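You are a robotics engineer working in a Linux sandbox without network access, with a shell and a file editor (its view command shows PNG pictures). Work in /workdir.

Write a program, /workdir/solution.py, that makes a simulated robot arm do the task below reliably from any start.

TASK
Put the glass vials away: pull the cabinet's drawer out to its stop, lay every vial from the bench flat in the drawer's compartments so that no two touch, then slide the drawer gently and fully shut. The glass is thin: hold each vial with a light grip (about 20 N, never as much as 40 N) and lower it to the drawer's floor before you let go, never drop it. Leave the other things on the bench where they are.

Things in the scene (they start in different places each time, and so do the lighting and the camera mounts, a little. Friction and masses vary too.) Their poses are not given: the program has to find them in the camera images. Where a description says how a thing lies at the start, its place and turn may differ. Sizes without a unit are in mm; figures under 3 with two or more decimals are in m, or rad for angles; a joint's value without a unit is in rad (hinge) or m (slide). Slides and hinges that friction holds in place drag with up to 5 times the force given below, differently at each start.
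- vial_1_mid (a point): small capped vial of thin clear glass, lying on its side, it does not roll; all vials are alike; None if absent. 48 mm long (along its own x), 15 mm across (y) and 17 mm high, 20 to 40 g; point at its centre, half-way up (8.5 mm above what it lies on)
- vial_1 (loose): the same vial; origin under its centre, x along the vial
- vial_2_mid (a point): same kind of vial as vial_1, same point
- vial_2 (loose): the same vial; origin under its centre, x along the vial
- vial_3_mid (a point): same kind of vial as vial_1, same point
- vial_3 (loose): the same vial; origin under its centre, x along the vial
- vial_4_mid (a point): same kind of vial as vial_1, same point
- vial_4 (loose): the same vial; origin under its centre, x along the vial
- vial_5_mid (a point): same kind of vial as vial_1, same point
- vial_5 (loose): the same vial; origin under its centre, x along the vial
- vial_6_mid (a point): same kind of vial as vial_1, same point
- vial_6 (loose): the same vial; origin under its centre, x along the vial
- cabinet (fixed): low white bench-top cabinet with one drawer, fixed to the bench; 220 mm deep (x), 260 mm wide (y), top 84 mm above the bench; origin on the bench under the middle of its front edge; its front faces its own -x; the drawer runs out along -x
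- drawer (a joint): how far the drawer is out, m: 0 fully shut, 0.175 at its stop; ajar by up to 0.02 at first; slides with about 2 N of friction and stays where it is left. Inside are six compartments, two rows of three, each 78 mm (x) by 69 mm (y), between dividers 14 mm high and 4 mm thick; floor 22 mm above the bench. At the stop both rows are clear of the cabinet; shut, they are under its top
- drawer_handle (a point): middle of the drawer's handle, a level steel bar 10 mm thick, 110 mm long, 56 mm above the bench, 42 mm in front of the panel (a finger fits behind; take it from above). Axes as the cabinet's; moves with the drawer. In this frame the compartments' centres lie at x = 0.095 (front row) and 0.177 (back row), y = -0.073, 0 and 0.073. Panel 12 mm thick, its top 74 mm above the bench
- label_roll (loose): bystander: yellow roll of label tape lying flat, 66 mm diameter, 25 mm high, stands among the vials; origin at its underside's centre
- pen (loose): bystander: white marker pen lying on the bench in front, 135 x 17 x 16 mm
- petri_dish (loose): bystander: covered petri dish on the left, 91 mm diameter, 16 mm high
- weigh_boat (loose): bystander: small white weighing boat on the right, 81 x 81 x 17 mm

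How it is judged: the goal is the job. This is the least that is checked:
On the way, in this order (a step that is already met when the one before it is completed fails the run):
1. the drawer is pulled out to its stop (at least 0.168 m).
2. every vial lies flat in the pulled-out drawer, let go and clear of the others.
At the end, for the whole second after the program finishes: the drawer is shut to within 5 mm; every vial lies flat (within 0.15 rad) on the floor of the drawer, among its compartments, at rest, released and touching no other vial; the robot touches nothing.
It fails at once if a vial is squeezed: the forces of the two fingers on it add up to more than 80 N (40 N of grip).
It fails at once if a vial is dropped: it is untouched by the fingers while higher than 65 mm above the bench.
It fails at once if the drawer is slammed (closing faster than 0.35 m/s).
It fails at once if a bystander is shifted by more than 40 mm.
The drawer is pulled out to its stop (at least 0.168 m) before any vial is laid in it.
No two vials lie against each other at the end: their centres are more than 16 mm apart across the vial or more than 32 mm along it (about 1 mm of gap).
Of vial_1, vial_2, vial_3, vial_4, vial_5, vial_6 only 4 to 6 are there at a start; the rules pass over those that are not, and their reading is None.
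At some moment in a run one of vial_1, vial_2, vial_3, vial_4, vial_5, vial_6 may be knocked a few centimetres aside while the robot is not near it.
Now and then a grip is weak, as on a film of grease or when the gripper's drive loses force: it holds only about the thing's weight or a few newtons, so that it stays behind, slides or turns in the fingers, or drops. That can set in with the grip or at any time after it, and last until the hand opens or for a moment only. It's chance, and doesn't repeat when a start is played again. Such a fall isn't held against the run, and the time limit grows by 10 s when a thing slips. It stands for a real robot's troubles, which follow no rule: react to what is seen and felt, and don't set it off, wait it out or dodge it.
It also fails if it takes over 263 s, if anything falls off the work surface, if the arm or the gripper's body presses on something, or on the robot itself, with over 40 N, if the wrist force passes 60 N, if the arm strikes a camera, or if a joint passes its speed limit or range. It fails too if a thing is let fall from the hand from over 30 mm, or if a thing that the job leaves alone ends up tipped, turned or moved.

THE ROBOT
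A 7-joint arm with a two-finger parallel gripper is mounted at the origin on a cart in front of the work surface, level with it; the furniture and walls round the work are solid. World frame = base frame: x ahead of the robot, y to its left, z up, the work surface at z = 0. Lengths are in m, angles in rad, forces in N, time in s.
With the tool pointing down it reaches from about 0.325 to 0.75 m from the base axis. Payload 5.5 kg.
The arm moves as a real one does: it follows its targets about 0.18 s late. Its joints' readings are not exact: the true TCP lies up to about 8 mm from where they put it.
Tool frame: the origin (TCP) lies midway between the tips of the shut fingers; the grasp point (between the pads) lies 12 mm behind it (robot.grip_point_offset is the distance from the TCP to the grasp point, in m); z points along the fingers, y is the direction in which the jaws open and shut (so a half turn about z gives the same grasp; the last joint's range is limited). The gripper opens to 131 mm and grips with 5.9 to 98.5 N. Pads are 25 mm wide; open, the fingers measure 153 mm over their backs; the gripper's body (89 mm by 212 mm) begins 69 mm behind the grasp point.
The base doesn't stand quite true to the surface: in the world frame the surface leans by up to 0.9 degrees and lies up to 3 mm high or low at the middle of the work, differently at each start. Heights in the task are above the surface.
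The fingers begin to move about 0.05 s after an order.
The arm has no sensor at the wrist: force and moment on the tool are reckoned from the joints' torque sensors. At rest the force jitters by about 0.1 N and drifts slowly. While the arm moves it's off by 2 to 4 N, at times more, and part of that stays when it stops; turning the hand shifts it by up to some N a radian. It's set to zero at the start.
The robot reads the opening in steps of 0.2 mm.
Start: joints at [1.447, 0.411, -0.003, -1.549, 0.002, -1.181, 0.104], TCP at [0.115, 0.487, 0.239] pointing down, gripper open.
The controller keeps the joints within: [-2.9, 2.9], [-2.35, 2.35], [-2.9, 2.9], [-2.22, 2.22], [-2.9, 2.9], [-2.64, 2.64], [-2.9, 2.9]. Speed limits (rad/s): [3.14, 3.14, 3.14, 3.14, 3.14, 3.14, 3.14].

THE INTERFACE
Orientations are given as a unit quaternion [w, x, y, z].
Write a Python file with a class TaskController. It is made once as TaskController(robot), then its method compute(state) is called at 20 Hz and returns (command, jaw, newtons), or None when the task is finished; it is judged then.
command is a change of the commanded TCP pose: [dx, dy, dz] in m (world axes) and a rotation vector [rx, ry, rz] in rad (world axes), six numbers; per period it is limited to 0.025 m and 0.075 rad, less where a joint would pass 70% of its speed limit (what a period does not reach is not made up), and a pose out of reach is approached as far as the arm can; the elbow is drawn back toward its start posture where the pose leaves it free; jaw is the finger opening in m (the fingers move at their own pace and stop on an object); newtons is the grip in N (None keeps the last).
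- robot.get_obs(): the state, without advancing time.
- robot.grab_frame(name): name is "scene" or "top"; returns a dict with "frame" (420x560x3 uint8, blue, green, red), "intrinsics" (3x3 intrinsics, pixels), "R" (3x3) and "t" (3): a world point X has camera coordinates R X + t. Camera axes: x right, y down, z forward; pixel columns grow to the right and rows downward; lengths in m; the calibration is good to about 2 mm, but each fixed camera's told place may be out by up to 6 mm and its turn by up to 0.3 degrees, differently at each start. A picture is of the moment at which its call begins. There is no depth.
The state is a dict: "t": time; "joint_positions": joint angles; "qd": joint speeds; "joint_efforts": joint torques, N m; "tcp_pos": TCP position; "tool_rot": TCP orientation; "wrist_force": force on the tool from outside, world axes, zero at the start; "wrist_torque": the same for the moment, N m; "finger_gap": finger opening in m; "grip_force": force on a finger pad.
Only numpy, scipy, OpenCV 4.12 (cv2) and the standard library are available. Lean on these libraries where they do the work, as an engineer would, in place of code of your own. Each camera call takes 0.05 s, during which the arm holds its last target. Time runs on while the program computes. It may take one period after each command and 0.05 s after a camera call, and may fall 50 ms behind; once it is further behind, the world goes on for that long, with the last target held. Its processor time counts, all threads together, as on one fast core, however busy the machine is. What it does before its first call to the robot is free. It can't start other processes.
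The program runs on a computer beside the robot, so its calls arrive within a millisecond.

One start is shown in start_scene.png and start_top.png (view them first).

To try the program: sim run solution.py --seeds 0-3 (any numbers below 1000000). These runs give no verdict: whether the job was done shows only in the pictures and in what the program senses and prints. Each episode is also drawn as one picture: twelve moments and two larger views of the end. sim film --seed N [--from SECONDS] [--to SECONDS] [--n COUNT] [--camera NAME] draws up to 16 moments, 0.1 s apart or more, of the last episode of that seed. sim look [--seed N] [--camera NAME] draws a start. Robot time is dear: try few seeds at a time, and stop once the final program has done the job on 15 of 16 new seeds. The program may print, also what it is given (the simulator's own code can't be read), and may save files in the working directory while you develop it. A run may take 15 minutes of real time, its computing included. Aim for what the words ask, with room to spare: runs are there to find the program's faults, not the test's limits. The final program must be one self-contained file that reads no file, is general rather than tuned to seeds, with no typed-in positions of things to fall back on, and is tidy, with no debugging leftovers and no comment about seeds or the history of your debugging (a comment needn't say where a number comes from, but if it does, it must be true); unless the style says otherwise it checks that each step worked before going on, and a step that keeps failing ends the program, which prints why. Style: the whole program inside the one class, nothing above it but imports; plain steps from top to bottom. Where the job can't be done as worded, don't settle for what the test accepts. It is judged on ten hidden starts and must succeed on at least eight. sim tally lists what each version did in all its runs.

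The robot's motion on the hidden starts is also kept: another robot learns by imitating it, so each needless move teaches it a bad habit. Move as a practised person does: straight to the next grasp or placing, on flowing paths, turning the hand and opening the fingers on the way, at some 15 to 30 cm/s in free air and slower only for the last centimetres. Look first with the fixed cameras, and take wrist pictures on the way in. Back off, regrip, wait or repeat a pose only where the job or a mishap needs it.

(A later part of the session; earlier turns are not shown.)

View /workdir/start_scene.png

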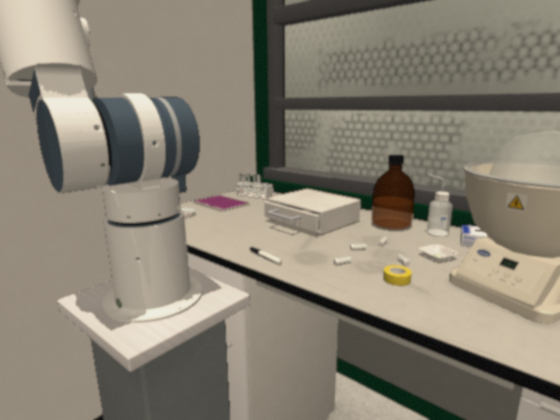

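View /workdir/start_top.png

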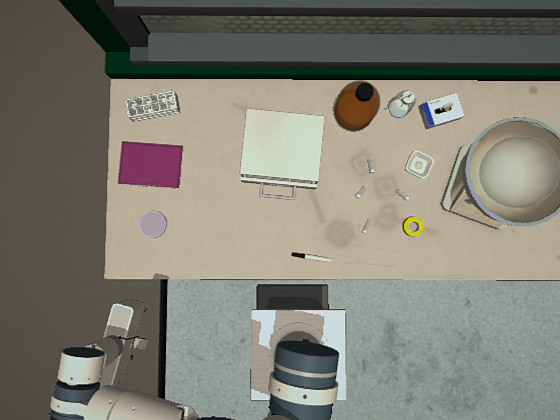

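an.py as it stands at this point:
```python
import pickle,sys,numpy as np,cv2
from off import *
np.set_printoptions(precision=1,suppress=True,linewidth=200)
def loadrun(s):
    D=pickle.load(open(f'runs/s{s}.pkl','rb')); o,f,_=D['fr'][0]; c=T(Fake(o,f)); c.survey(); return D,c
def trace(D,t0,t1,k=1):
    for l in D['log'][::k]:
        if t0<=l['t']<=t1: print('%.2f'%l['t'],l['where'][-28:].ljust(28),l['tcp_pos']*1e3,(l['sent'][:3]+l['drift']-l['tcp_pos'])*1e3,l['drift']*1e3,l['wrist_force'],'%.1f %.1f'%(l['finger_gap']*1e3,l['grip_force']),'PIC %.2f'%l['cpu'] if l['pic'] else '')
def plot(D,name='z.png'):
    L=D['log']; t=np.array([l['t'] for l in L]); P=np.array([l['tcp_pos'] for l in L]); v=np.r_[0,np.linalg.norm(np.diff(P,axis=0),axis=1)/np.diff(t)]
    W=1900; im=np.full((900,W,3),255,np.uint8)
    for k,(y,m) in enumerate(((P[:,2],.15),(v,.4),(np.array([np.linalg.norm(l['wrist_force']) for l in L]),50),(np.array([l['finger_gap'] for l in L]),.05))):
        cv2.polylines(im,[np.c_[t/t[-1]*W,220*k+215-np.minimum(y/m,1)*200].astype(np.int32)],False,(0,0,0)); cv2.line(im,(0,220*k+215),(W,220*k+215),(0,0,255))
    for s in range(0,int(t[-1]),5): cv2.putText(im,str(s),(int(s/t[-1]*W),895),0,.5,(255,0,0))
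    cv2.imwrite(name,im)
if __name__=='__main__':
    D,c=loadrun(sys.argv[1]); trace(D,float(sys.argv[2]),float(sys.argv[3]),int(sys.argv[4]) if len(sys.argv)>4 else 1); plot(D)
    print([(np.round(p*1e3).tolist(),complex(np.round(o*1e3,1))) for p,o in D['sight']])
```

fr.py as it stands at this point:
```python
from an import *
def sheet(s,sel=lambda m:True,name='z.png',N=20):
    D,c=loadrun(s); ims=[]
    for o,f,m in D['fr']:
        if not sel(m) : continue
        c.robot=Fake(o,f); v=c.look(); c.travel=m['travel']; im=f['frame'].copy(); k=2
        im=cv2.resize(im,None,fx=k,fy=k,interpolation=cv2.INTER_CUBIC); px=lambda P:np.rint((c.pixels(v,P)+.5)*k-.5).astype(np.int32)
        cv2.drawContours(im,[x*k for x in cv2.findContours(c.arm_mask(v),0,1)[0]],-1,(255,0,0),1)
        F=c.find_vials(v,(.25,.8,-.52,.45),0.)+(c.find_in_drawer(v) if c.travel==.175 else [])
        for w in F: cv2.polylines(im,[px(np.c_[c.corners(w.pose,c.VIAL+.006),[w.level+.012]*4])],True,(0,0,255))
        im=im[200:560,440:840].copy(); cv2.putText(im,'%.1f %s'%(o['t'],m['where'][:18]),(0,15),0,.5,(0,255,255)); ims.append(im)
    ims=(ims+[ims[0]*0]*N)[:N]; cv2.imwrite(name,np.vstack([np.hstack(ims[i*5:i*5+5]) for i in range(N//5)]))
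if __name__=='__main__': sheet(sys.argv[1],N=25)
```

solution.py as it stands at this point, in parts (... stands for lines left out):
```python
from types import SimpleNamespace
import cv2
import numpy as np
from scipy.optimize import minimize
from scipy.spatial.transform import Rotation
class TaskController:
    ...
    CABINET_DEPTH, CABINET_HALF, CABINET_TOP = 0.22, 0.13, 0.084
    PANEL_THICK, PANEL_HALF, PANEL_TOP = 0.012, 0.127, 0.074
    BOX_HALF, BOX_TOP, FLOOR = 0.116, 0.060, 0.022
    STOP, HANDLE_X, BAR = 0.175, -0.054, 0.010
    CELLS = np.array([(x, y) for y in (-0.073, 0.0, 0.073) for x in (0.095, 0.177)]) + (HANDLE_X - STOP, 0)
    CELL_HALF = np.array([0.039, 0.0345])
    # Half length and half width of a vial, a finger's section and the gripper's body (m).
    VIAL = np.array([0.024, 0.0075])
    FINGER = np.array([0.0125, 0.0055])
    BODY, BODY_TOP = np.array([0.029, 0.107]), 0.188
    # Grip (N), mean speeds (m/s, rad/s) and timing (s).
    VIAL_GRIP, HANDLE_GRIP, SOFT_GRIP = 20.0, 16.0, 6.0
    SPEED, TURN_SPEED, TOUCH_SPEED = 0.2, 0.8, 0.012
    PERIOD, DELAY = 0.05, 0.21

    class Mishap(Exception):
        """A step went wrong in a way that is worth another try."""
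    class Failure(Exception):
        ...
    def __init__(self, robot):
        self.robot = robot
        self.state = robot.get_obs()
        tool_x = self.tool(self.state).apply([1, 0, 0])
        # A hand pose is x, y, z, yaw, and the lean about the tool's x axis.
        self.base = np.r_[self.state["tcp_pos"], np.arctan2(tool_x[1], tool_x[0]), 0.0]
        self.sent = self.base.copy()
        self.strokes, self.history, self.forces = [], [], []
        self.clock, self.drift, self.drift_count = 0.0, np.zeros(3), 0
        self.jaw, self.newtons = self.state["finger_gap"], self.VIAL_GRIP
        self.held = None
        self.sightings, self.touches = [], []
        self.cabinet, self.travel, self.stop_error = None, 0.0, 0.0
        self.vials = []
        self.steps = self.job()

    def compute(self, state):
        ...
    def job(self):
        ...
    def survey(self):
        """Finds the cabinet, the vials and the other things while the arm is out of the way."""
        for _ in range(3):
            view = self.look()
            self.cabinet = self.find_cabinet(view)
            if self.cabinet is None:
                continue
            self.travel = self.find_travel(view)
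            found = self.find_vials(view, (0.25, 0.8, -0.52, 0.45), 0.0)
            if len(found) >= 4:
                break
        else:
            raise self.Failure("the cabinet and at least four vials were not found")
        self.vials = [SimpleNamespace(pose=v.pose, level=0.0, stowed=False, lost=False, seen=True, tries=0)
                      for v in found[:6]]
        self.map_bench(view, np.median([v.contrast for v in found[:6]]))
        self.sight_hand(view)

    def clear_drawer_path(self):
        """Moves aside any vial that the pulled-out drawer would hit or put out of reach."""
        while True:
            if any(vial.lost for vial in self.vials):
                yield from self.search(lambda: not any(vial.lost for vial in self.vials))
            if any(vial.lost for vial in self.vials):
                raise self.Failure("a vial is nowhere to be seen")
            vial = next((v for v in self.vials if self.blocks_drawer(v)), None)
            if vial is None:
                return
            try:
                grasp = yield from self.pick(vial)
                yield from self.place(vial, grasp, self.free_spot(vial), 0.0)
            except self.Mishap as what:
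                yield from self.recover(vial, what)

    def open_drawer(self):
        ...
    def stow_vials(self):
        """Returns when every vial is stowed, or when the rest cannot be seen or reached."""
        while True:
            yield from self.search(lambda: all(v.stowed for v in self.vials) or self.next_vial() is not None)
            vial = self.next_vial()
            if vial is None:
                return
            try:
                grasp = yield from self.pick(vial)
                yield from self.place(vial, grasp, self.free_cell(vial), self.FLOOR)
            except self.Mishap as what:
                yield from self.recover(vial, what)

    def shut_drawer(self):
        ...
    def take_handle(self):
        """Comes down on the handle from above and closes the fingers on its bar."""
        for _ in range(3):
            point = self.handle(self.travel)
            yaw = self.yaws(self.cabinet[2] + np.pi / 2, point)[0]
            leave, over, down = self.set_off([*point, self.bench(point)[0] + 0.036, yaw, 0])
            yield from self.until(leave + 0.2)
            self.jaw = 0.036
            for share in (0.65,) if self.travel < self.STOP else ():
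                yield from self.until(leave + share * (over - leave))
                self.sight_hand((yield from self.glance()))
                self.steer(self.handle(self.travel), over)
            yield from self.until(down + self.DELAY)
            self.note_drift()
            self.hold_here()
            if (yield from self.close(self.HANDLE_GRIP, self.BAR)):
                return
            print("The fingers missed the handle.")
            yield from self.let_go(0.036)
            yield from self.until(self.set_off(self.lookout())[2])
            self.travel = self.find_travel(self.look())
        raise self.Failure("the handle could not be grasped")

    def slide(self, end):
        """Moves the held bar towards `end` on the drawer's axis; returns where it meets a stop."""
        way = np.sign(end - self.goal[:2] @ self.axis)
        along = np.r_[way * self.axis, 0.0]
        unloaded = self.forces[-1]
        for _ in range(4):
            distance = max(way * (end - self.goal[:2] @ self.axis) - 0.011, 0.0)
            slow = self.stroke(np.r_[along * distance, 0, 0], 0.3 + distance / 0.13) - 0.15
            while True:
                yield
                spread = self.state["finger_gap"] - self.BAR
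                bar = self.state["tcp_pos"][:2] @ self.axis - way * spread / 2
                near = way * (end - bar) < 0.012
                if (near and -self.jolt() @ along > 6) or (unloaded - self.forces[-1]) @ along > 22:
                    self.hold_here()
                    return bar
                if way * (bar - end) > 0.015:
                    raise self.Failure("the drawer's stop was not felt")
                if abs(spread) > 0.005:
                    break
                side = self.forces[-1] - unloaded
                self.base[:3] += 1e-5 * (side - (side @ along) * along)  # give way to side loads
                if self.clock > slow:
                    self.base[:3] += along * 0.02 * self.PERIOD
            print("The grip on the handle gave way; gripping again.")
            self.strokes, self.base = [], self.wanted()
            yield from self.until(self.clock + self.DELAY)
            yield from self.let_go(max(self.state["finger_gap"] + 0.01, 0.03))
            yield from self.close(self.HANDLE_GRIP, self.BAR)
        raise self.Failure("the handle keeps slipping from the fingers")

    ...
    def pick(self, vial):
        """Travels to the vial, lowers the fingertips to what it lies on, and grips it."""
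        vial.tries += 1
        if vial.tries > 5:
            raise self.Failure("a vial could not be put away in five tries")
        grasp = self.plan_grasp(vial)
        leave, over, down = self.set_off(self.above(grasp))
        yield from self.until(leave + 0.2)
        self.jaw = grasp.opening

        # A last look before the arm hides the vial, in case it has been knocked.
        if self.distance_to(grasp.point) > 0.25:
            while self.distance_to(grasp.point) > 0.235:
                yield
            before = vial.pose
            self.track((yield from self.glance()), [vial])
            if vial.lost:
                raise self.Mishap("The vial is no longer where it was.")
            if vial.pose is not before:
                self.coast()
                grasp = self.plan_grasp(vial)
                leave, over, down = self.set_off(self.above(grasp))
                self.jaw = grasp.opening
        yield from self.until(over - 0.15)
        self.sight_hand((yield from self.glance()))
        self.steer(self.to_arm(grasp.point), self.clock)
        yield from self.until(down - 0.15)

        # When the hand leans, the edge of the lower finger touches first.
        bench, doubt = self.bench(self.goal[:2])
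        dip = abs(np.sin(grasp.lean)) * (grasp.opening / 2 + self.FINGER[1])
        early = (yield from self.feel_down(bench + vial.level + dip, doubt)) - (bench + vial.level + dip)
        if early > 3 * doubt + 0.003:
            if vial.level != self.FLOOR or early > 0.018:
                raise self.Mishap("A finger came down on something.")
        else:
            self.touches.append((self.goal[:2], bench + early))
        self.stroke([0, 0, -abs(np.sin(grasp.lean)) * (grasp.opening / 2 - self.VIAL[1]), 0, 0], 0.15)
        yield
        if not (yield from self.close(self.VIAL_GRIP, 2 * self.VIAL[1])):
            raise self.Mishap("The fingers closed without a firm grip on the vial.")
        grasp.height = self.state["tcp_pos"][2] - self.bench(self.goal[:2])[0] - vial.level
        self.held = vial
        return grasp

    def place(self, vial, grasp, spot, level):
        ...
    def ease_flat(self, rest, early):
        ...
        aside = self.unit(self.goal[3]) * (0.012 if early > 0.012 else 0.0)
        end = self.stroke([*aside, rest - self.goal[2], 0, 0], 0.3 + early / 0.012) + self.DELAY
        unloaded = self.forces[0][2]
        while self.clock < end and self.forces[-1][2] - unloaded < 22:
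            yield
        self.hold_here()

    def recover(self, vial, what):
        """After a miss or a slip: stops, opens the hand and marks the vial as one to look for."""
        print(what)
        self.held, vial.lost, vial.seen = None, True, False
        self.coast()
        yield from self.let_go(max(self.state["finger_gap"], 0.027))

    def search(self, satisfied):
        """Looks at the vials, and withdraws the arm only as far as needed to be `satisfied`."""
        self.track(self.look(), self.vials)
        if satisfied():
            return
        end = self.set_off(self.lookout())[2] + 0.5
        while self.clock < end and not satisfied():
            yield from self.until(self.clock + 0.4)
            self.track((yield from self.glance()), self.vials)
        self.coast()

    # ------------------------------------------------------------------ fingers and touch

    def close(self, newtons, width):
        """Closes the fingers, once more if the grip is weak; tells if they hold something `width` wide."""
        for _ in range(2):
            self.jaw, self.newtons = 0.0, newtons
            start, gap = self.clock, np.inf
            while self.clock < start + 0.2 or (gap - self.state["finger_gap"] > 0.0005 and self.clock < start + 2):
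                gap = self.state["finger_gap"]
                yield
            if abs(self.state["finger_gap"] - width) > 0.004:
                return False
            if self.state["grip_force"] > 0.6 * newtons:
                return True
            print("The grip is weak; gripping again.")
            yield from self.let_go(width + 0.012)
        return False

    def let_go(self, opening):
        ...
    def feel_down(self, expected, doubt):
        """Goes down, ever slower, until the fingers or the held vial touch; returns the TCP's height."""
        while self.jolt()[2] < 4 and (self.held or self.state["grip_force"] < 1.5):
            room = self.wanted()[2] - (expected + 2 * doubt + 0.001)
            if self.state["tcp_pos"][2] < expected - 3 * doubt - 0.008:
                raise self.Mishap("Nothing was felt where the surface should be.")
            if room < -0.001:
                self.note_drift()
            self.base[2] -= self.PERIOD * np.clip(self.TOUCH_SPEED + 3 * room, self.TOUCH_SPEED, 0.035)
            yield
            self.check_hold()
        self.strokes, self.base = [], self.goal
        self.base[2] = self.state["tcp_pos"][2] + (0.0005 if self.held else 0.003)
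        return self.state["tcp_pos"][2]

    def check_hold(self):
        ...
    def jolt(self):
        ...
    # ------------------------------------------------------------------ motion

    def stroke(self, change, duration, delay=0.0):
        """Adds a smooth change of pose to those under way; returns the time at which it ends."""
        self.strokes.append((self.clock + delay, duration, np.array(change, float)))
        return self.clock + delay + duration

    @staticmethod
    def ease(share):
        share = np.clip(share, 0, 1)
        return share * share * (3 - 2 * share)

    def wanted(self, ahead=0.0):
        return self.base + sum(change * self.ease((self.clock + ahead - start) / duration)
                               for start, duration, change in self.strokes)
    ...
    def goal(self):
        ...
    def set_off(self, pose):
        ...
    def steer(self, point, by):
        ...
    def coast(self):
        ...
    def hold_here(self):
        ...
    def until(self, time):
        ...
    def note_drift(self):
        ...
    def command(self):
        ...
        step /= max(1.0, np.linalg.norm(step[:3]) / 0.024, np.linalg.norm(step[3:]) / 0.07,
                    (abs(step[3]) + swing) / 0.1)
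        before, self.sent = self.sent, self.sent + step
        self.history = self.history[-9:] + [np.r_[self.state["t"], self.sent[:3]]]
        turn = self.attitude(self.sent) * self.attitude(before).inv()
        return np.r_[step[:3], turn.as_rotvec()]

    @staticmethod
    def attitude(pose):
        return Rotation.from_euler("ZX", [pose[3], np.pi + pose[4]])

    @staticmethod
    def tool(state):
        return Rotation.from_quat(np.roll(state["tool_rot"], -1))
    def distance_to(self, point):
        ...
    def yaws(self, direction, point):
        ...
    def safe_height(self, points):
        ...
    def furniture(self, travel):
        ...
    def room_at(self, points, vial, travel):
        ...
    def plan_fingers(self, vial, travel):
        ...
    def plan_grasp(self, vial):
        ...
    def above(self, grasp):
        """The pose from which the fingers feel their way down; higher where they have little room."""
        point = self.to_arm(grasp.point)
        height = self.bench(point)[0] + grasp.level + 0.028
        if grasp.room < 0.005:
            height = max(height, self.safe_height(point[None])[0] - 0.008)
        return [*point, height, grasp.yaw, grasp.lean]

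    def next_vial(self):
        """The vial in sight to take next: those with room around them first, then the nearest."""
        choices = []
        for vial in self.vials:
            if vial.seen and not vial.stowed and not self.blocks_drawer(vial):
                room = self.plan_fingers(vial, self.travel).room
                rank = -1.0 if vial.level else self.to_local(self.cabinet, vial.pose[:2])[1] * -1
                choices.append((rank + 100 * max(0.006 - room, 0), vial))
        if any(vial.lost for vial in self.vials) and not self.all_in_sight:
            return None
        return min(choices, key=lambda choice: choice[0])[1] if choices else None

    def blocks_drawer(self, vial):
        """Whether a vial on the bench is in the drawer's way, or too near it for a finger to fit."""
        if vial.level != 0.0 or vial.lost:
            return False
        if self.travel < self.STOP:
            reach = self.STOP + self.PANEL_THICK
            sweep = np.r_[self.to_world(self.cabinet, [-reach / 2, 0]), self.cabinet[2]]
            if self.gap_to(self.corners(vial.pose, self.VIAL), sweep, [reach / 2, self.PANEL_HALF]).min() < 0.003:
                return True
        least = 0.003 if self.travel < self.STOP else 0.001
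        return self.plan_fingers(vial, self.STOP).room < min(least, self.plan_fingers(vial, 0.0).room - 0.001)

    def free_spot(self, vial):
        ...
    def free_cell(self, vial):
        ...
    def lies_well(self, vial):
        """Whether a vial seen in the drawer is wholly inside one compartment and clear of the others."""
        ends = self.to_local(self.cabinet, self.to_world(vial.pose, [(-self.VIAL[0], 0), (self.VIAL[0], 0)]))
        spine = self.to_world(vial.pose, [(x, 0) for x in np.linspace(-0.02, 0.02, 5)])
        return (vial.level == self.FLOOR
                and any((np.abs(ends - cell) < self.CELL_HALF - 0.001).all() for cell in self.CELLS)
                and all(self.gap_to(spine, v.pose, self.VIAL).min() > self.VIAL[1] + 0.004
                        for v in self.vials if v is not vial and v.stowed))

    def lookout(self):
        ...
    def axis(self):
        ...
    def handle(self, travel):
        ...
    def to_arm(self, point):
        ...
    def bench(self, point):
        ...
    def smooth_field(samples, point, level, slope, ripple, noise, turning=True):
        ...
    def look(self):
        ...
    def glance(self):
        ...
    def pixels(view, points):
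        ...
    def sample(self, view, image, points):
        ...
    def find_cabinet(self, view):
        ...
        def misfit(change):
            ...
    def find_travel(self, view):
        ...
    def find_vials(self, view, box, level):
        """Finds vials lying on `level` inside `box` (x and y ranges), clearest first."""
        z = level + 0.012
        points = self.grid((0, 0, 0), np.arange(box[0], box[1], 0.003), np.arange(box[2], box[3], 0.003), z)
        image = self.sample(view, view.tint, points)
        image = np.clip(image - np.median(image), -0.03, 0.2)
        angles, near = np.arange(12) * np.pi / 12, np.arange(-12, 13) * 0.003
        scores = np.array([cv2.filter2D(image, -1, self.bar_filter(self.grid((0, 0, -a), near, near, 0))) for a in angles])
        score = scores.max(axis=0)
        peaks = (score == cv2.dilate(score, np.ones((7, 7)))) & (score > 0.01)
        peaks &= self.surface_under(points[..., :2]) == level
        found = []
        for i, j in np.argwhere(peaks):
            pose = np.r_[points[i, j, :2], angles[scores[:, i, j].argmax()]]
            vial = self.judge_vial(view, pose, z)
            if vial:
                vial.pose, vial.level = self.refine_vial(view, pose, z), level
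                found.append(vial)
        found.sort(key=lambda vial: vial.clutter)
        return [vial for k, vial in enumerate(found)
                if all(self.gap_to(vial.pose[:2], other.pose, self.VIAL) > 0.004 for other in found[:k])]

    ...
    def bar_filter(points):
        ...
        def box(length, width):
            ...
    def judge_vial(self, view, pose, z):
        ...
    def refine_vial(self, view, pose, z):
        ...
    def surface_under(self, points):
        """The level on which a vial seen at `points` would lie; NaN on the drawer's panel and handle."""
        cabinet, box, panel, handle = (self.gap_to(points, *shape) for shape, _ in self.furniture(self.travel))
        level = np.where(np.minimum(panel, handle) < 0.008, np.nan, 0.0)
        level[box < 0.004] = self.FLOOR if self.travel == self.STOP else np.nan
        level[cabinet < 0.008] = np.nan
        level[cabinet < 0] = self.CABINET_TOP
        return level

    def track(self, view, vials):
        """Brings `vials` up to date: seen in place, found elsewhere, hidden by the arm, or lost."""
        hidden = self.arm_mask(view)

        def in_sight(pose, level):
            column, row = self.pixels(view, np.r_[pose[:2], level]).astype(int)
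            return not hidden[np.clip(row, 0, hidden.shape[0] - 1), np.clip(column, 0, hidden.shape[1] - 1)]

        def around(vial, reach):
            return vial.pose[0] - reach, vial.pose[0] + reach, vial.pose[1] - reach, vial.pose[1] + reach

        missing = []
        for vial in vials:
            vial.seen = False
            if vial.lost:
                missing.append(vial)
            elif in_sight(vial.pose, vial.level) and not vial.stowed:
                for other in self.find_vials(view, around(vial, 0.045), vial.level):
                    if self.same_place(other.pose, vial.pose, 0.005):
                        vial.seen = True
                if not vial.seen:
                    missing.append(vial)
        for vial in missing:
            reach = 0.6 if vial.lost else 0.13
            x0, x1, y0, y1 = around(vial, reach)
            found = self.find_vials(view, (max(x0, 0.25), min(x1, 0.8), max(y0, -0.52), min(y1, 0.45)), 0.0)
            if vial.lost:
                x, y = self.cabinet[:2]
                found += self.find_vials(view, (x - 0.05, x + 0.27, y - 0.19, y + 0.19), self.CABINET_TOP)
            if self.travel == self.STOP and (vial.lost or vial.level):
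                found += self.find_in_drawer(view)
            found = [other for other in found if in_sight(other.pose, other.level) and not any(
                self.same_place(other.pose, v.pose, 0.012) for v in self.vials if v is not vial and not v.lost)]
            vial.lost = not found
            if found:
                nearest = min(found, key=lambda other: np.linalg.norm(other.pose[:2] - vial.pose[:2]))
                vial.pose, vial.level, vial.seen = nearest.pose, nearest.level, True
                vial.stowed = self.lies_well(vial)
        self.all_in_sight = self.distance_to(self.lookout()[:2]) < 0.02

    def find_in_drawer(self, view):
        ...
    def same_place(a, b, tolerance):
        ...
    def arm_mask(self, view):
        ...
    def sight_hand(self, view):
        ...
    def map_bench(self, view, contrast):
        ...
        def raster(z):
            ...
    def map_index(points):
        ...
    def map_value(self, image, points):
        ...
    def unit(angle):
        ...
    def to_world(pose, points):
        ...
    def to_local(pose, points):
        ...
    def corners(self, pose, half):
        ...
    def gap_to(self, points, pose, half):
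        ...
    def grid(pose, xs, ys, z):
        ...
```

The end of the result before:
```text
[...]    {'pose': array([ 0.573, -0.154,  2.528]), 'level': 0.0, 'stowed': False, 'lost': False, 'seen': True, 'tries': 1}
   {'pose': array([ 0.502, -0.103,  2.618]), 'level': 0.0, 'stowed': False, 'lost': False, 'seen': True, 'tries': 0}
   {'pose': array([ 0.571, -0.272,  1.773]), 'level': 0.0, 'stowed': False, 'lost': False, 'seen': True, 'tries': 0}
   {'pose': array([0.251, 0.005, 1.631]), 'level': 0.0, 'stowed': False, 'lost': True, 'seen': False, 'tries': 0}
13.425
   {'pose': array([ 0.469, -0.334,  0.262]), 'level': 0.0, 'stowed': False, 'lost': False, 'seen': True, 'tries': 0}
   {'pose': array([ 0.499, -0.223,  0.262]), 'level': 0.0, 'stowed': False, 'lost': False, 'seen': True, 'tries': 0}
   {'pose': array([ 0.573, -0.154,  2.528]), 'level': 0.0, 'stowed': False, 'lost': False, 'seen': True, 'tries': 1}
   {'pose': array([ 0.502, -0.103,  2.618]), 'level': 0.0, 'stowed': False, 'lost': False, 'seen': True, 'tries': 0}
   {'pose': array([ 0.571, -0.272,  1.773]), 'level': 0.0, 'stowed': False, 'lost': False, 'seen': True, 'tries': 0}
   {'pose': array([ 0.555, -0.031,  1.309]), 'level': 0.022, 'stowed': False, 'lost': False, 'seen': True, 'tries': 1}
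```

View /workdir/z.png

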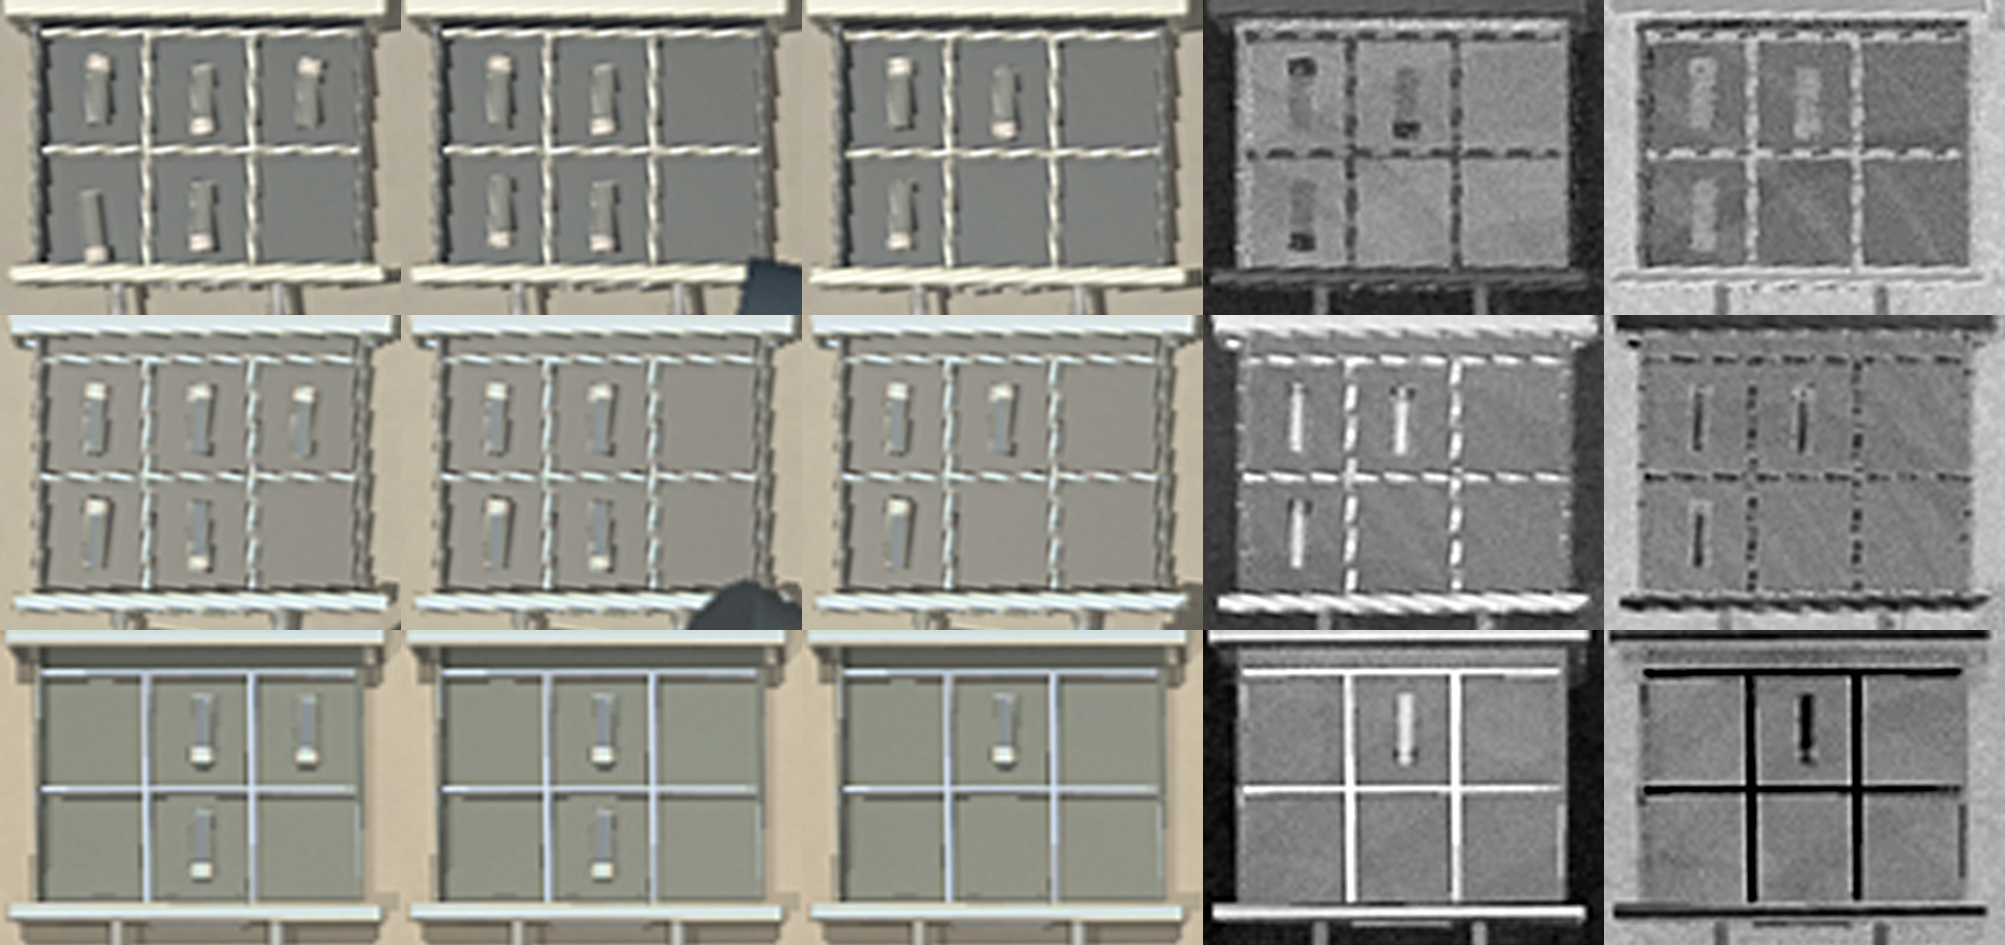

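```bash
cd /workdir; python3 - <<'E'
s=open('solution.py').read()
def R(a,b):
    global s
    assert s.count(a)>=1,a
    s=s.replace(a,b)
def B(a,b,new):
    global s
    i=s.index(a); j=s.index(b,i); s=s[:i]+new+s[j:]
R('''    # Grip (N)''','''    # The part of the bench that is searched: x from, x to, y from, y to (m).
    WORK = (0.27, 0.8, -0.52, 0.45)
    # Grip (N)''')
R('''        self.vials = []
''','''        self.vials, self.low_map, self.tall_map, self.unloaded = [], None, None, np.zeros(3)
        self.coarse_bars, self.fine_bars = self.bar_bank(0.003, 12), self.bar_bank(0.002, 36)
''')
R("self.find_vials(view, (0.25, 0.8, -0.52, 0.45), 0.0)","self.find_vials(view, self.WORK, 0.0)")
R('''SimpleNamespace(pose=v.pose, level=0.0, stowed=False, lost=False, seen=True, tries=0)
                      for v in found[:6]]''','''SimpleNamespace(pose=v.pose, level=0.0, stowed=False, lost=False, tries=0) for v in found[:6]]''')
R('''            if any(vial.lost for vial in self.vials):
                yield from self.search(lambda: not any(vial.lost for vial in self.vials))
''','''            yield from self.search()
''')
R('''            yield from self.search(lambda: all(v.stowed for v in self.vials) or self.next_vial() is not None)
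''','''            self.track(self.look(), [vial for vial in self.vials if not vial.stowed])
            yield from self.search()
''')
B("    def recover(","    # ------------------------------------------------------------------ fingers",'''    def recover(self, vial, what):
        """After a miss or a slip: stops, opens the hand and marks the vial as one to look for."""
        print(what)
        if self.held:
            vial.pose = np.r_[self.state["tcp_pos"][:2], self.goal[3]]
        self.held, vial.lost = None, True
        self.coast()
        yield from self.let_go(max(self.state["finger_gap"], 0.027))

    def search(self):
        """Withdraws the arm, only as far as needed, to find any vial that is lost."""
        lost = [vial for vial in self.vials if vial.lost]
        if not lost:
            return
        end = self.set_off(self.lookout())[2] + self.DELAY
        while self.clock < end:
            yield from self.until(self.clock + 0.5)
            self.track((yield from self.glance()), lost)
            if not any(vial.lost for vial in lost):
                self.coast()
                return
        self.track(self.look(), self.vials, reach=1.0)

''')
R('''            self.note_drift()
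            self.hold_here()
''','''            self.note_drift()
            self.hold_here()
            self.unloaded = self.forces[-1]
''')
R('''        unloaded = self.forces[-1]
        for _ in range(4)''','''        for _ in range(4)''')
R("(unloaded - self.forces[-1]) @ along > 22","(self.unloaded - self.forces[-1]) @ along > 22")
R("side = self.forces[-1] - unloaded","side = self.forces[-1] - self.unloaded")
R('''        yield
        if not (yield from self.close(self.VIAL_GRIP, 2 * self.VIAL[1])):''','''        yield
        self.track(self.look(), [other for other in self.vials if other is not vial])
        if not (yield from self.close(self.VIAL_GRIP, 2 * self.VIAL[1])):''')
R('''if abs(self.state["finger_gap"] - width) > 0.004:''','''if not width - 0.002 < self.state["finger_gap"] < width + 0.005:''')
R('''(0.0005 if self.held else 0.003)
''','''(0.0005 if self.held else 0.002)
        # A brief extra lift makes the lagging arm stop pressing sooner.
        self.base[2] += 0.004
        self.stroke([0, 0, -0.004, 0, 0], 0.1, 0.1)
''')
B("    def next_vial(","    def blocks_drawer",'''    def next_vial(self):
        """The vial to take next: one with room around it, and of those the nearest to the drawer."""
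        def rank(vial):
            crowding = max(0.006 - self.plan_fingers(vial, self.travel).room, 0)
            return 100 * crowding - self.to_local(self.cabinet, vial.pose[:2])[1]

        return min((v for v in self.vials if not (v.stowed or v.lost or self.blocks_drawer(v))), key=rank, default=None)

''')
R('''        if vial.level != 0.0 or vial.lost:
            return False
''','''        if vial.level != 0.0 or self.gap_to(vial.pose[:2], *self.furniture(self.STOP)[1][0]) > 0.1:
            return False
''')
R('''        ends = self.to_local(self.cabinet, self.to_world(vial.pose, [(-self.VIAL[0], 0), (self.VIAL[0], 0)]))
        spine = self.to_world(vial.pose, [(x, 0) for x in np.linspace(-0.02, 0.02, 5)])
''','''        spine = self.to_world(vial.pose, [(x, 0) for x in np.linspace(-0.021, 0.021, 5)])
''')
R("(np.abs(ends - cell) < self.CELL_HALF - 0.001).all()","(np.abs(self.to_local(self.cabinet, spine) - cell) < self.CELL_HALF).all()")
R('''        angles, near = np.arange(12) * np.pi / 12, np.arange(-12, 13) * 0.003
        scores = np.array([cv2.filter2D(image, -1, self.bar_filter(self.grid((0, 0, -a), near, near, 0))) for a in angles])
        score = scores.max(axis=0)
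        peaks = (score == cv2.dilate(score, np.ones((7, 7)))) & (score > 0.01)
        peaks &= self.surface_under(points[..., :2]) == level
        found = []
        for i, j in np.argwhere(peaks):
            pose = np.r_[points[i, j, :2], angles[scores[:, i, j].argmax()]]
            vial = self.judge_vial(view, pose, z)
''','''        poses = self.best_bars(image, points, self.coarse_bars, 0.012)
        found = []
        for pose in poses[self.surface_under(poses[:, :2]) == level]:
            vial = self.judge_vial(view, pose, z)
''')
R('''        found.sort(key=lambda vial: vial.clutter)
        return [vial''','''        return self.distinct(found)

    def find_in_drawer(self, view):
        """Finds vials in the pulled-out drawer: bars unlike its floor that end in a bright cap."""
        z, step = self.FLOOR + 0.012, 0.002
        xs, ys = np.arange(-0.195, 0.005, step), np.arange(-0.13, 0.13, step)
        points, local = self.grid(self.cabinet, xs, ys, z), self.grid((0, 0, 0), xs, ys, z)[..., :2]
        floor = np.any([(np.abs(local - cell) < self.CELL_HALF - 0.003).all(axis=2) for cell in self.CELLS], axis=0)
        light, tint, yellow = (self.sample(view, image, points)
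                               for image in (view.light, view.tint - 0.03 * view.light, view.green - view.blue))
        square = np.ones((13, 13))
        caps = cv2.morphologyEx(cv2.morphologyEx(light, cv2.MORPH_OPEN, np.ones((4, 4))), cv2.MORPH_TOPHAT, square)
        relief = np.maximum(*(cv2.morphologyEx(np.where(floor, light, np.median(light[floor])), kind, square)
                              for kind in (cv2.MORPH_TOPHAT, cv2.MORPH_BLACKHAT)))
        colour = np.hypot(tint - np.median(tint[floor]), yellow - np.median(yellow[floor]))
        unlike = np.where(floor, np.minimum(colour / 0.04, 1) + np.minimum(relief / 0.2, 1), 0.4).astype(np.float32)
        found = []
        for x, y, angle in self.best_bars(unlike + np.minimum(caps / 0.3, 1), local, self.fine_bars, 0.25):
            spine = self.to_world((x, y, angle), [(along, 0) for along in (-0.019, 0.019, -0.005, 0.005)])
            rows, columns = np.clip(np.rint((spine - (xs[0], ys[0])) / step).astype(int), 0, np.array(caps.shape) - 1).T
            cap = caps[rows[:2], columns[:2]].max() - caps[rows[2:], columns[2:]].max()
            if cap > 0.1 and -0.17 < x < -0.012 and abs(y) < 0.105:
                pose = np.r_[self.to_world(self.cabinet, (x, y)), angle + self.cabinet[2]]
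                found.append(SimpleNamespace(pose=pose, level=self.FLOOR, clutter=-cap))
        return self.distinct(found)

    def distinct(self, found):
        found.sort(key=lambda vial: vial.clutter)
        return [vial''')
R('''    @staticmethod
    def bar_filter(''','''    def bar_bank(self, step, count):
        near = np.arange(-round(0.036 / step), round(0.036 / step) + 1) * step
        return [self.bar_filter(self.grid((0, 0, -k * np.pi / count), near, near, 0)) for k in range(count)]

    @staticmethod
    def best_bars(image, points, bank, least):
        """The poses (x, y, angle) at which a vial-sized bar stands out from `image` by `least` or more."""
        scores = np.array([cv2.filter2D(image, -1, weights) for weights in bank])
        score = scores.max(axis=0)
        peaks = (score == cv2.dilate(score, np.ones((7, 7)))) & (score > least)
        return np.c_[points[peaks][:, :2], scores[:, peaks].argmax(axis=0) * np.pi / len(bank)]

    @staticmethod
    def bar_filter(''')
R('''        level[box < 0.004] = self.FLOOR if self.travel == self.STOP else np.nan
        level[cabinet < 0.008] = np.nan
        level[cabinet < 0] = self.CABINET_TOP
''','''        level[cabinet < 0] = self.CABINET_TOP
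''')
R("level = np.where(np.minimum(panel, handle) < 0.008, np.nan, 0.0)","level = np.where(np.min([cabinet, box, panel, handle], axis=0) < 0.006, np.nan, 0.0)")
R("NaN on the drawer's panel and handle","NaN in or next to the drawer")
B("    def track(","    @staticmethod\n    def same_place",'''    def track(self, view, vials, reach=0.13):
        """Brings `vials` up to date: in place or hidden by the arm, found within `reach`, or lost."""
        hidden = self.arm_mask(view)

        def in_sight(vial):
            column, row = self.pixels(view, np.r_[vial.pose[:2], vial.level]).astype(int)
            return not hidden[np.clip(row, 0, hidden.shape[0] - 1), np.clip(column, 0, hidden.shape[1] - 1)]

        def near(vial, size, level):
            (x, y), (x0, x1, y0, y1) = vial.pose[:2], self.WORK
            x, y = np.clip(x, x0, x1), np.clip(y, y0, y1)
            return self.find_vials(view, (max(x - size, x0), min(x + size, x1), max(y - size, y0), min(y + size, y1)), level)

        look_inside = self.travel == self.STOP and any(vial.lost or vial.level == self.FLOOR for vial in vials)
        inside = self.find_in_drawer(view) if look_inside else []
        missing = [vial for vial in vials if vial.lost or (in_sight(vial) and not any(
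            self.same_place(other.pose, vial.pose, 0.005)
            for other in (inside if vial.level == self.FLOOR else near(vial, 0.045, vial.level))))]
        for vial in missing:
            if vial.stowed:
                found = [other for other in inside if np.linalg.norm(other.pose[:2] - vial.pose[:2]) < 0.05]
            else:
                found = near(vial, reach, 0.0)
                if vial.lost or vial.level:
                    found += inside + near(vial, reach, self.CABINET_TOP)
            found = [other for other in found if in_sight(other)
                     and (other.level or self.map_value(self.low_map, other.pose[:2]) > 0)
                     and not any(self.same_place(other.pose, v.pose, 0.012) for v in self.vials
                                 if v is not vial and not v.lost)]
            # A vial that was felt to come down on the drawer's floor is trusted even if shadow hides it.
            vial.lost = not found and not vial.stowed
            if found:
                nearest = min(found, key=lambda other: np.linalg.norm(other.pose[:2] - vial.pose[:2]))
                vial.pose, vial.level = nearest.pose, nearest.level
                vial.stowed = self.lies_well(vial)

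''')
open('solution.py','w').write(s)
E
sed -i "s/F=c.find_vials(v,(.25,.8,-.52,.45),0.)/F=c.find_vials(v,c.WORK,0.)/" fr.py
cat > dr.py <<'E'
from an import *
ims=[]
for s in sys.argv[1:]:
    D,c=loadrun(s); k=[x for x in D['fr'] if x[2]['travel']==.175]; c.travel=.175; n=0
    for o,f,m in k[::-1]:
        c.robot=Fake(o,f); v=c.look(); g=c.grid(c.cabinet,np.arange(.02,-.2,-.001),np.arange(.14,-.14,-.001),.034)[:220,:280]
        M=c.sample(v,c.arm_mask(v),g)
        if M.mean()>.4 or n>=7*max(1,6//len(sys.argv[1:])): continue
        n+=1; t=time.process_time(); F=c.find_in_drawer(v); t=time.process_time()-t; im=c.sample(v,f['frame'],g); im[M>0]=im[M>0]*.8
        for w in F:
            P=c.to_local(c.cabinet,c.corners(w.pose,c.VIAL+.004)); P=np.c_[.14-P[:,1],.02-P[:,0]]*1000; cv2.polylines(im,[P.astype(np.int32)],True,(0,200,0) if c.lies_well(w) else (0,0,255)); cv2.putText(im,'%.2f'%-w.clutter,P.mean(0).astype(int),0,.35,(0,255,255))
        cv2.putText(im,'%s %.1f'%(s,o['t']),(0,12),0,.45,(0,0,255)); ims.append(im)
print(t); ims+=[ims[0]*0]*6
cv2.imwrite('z.png',np.vstack([np.hstack(ims[i*7:i*7+7]) for i in range(len(ims)//7)]))
E
export OMP_NUM_THREADS=1; python3 dr.py 0 35 36 37; python3 off.py | awk '{printf "%s:%s ", $1,$2}'
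```

View /workdir/z.png

View /workdir/z1.png

```text
0.08028474099999983
0:6 1:6 2:5 3:4 4:5 5:5 6:4 7:6 8:6 9:4 10:6 11:5 12:5 13:4 14:5 15:4 16:6 17:5 18:6 19:6 20:5 21:5 22:5 23:6 24:5 25:4 26:5 27:4 28:5 29:4 30:4 31:5 32:6 33:5 34:5 35:6 36:4 37:5 38:6 39:4 40:6 41:6 (2.1579560416315308e-05-0.00023620490046497554j):0.0038416287416692383
```

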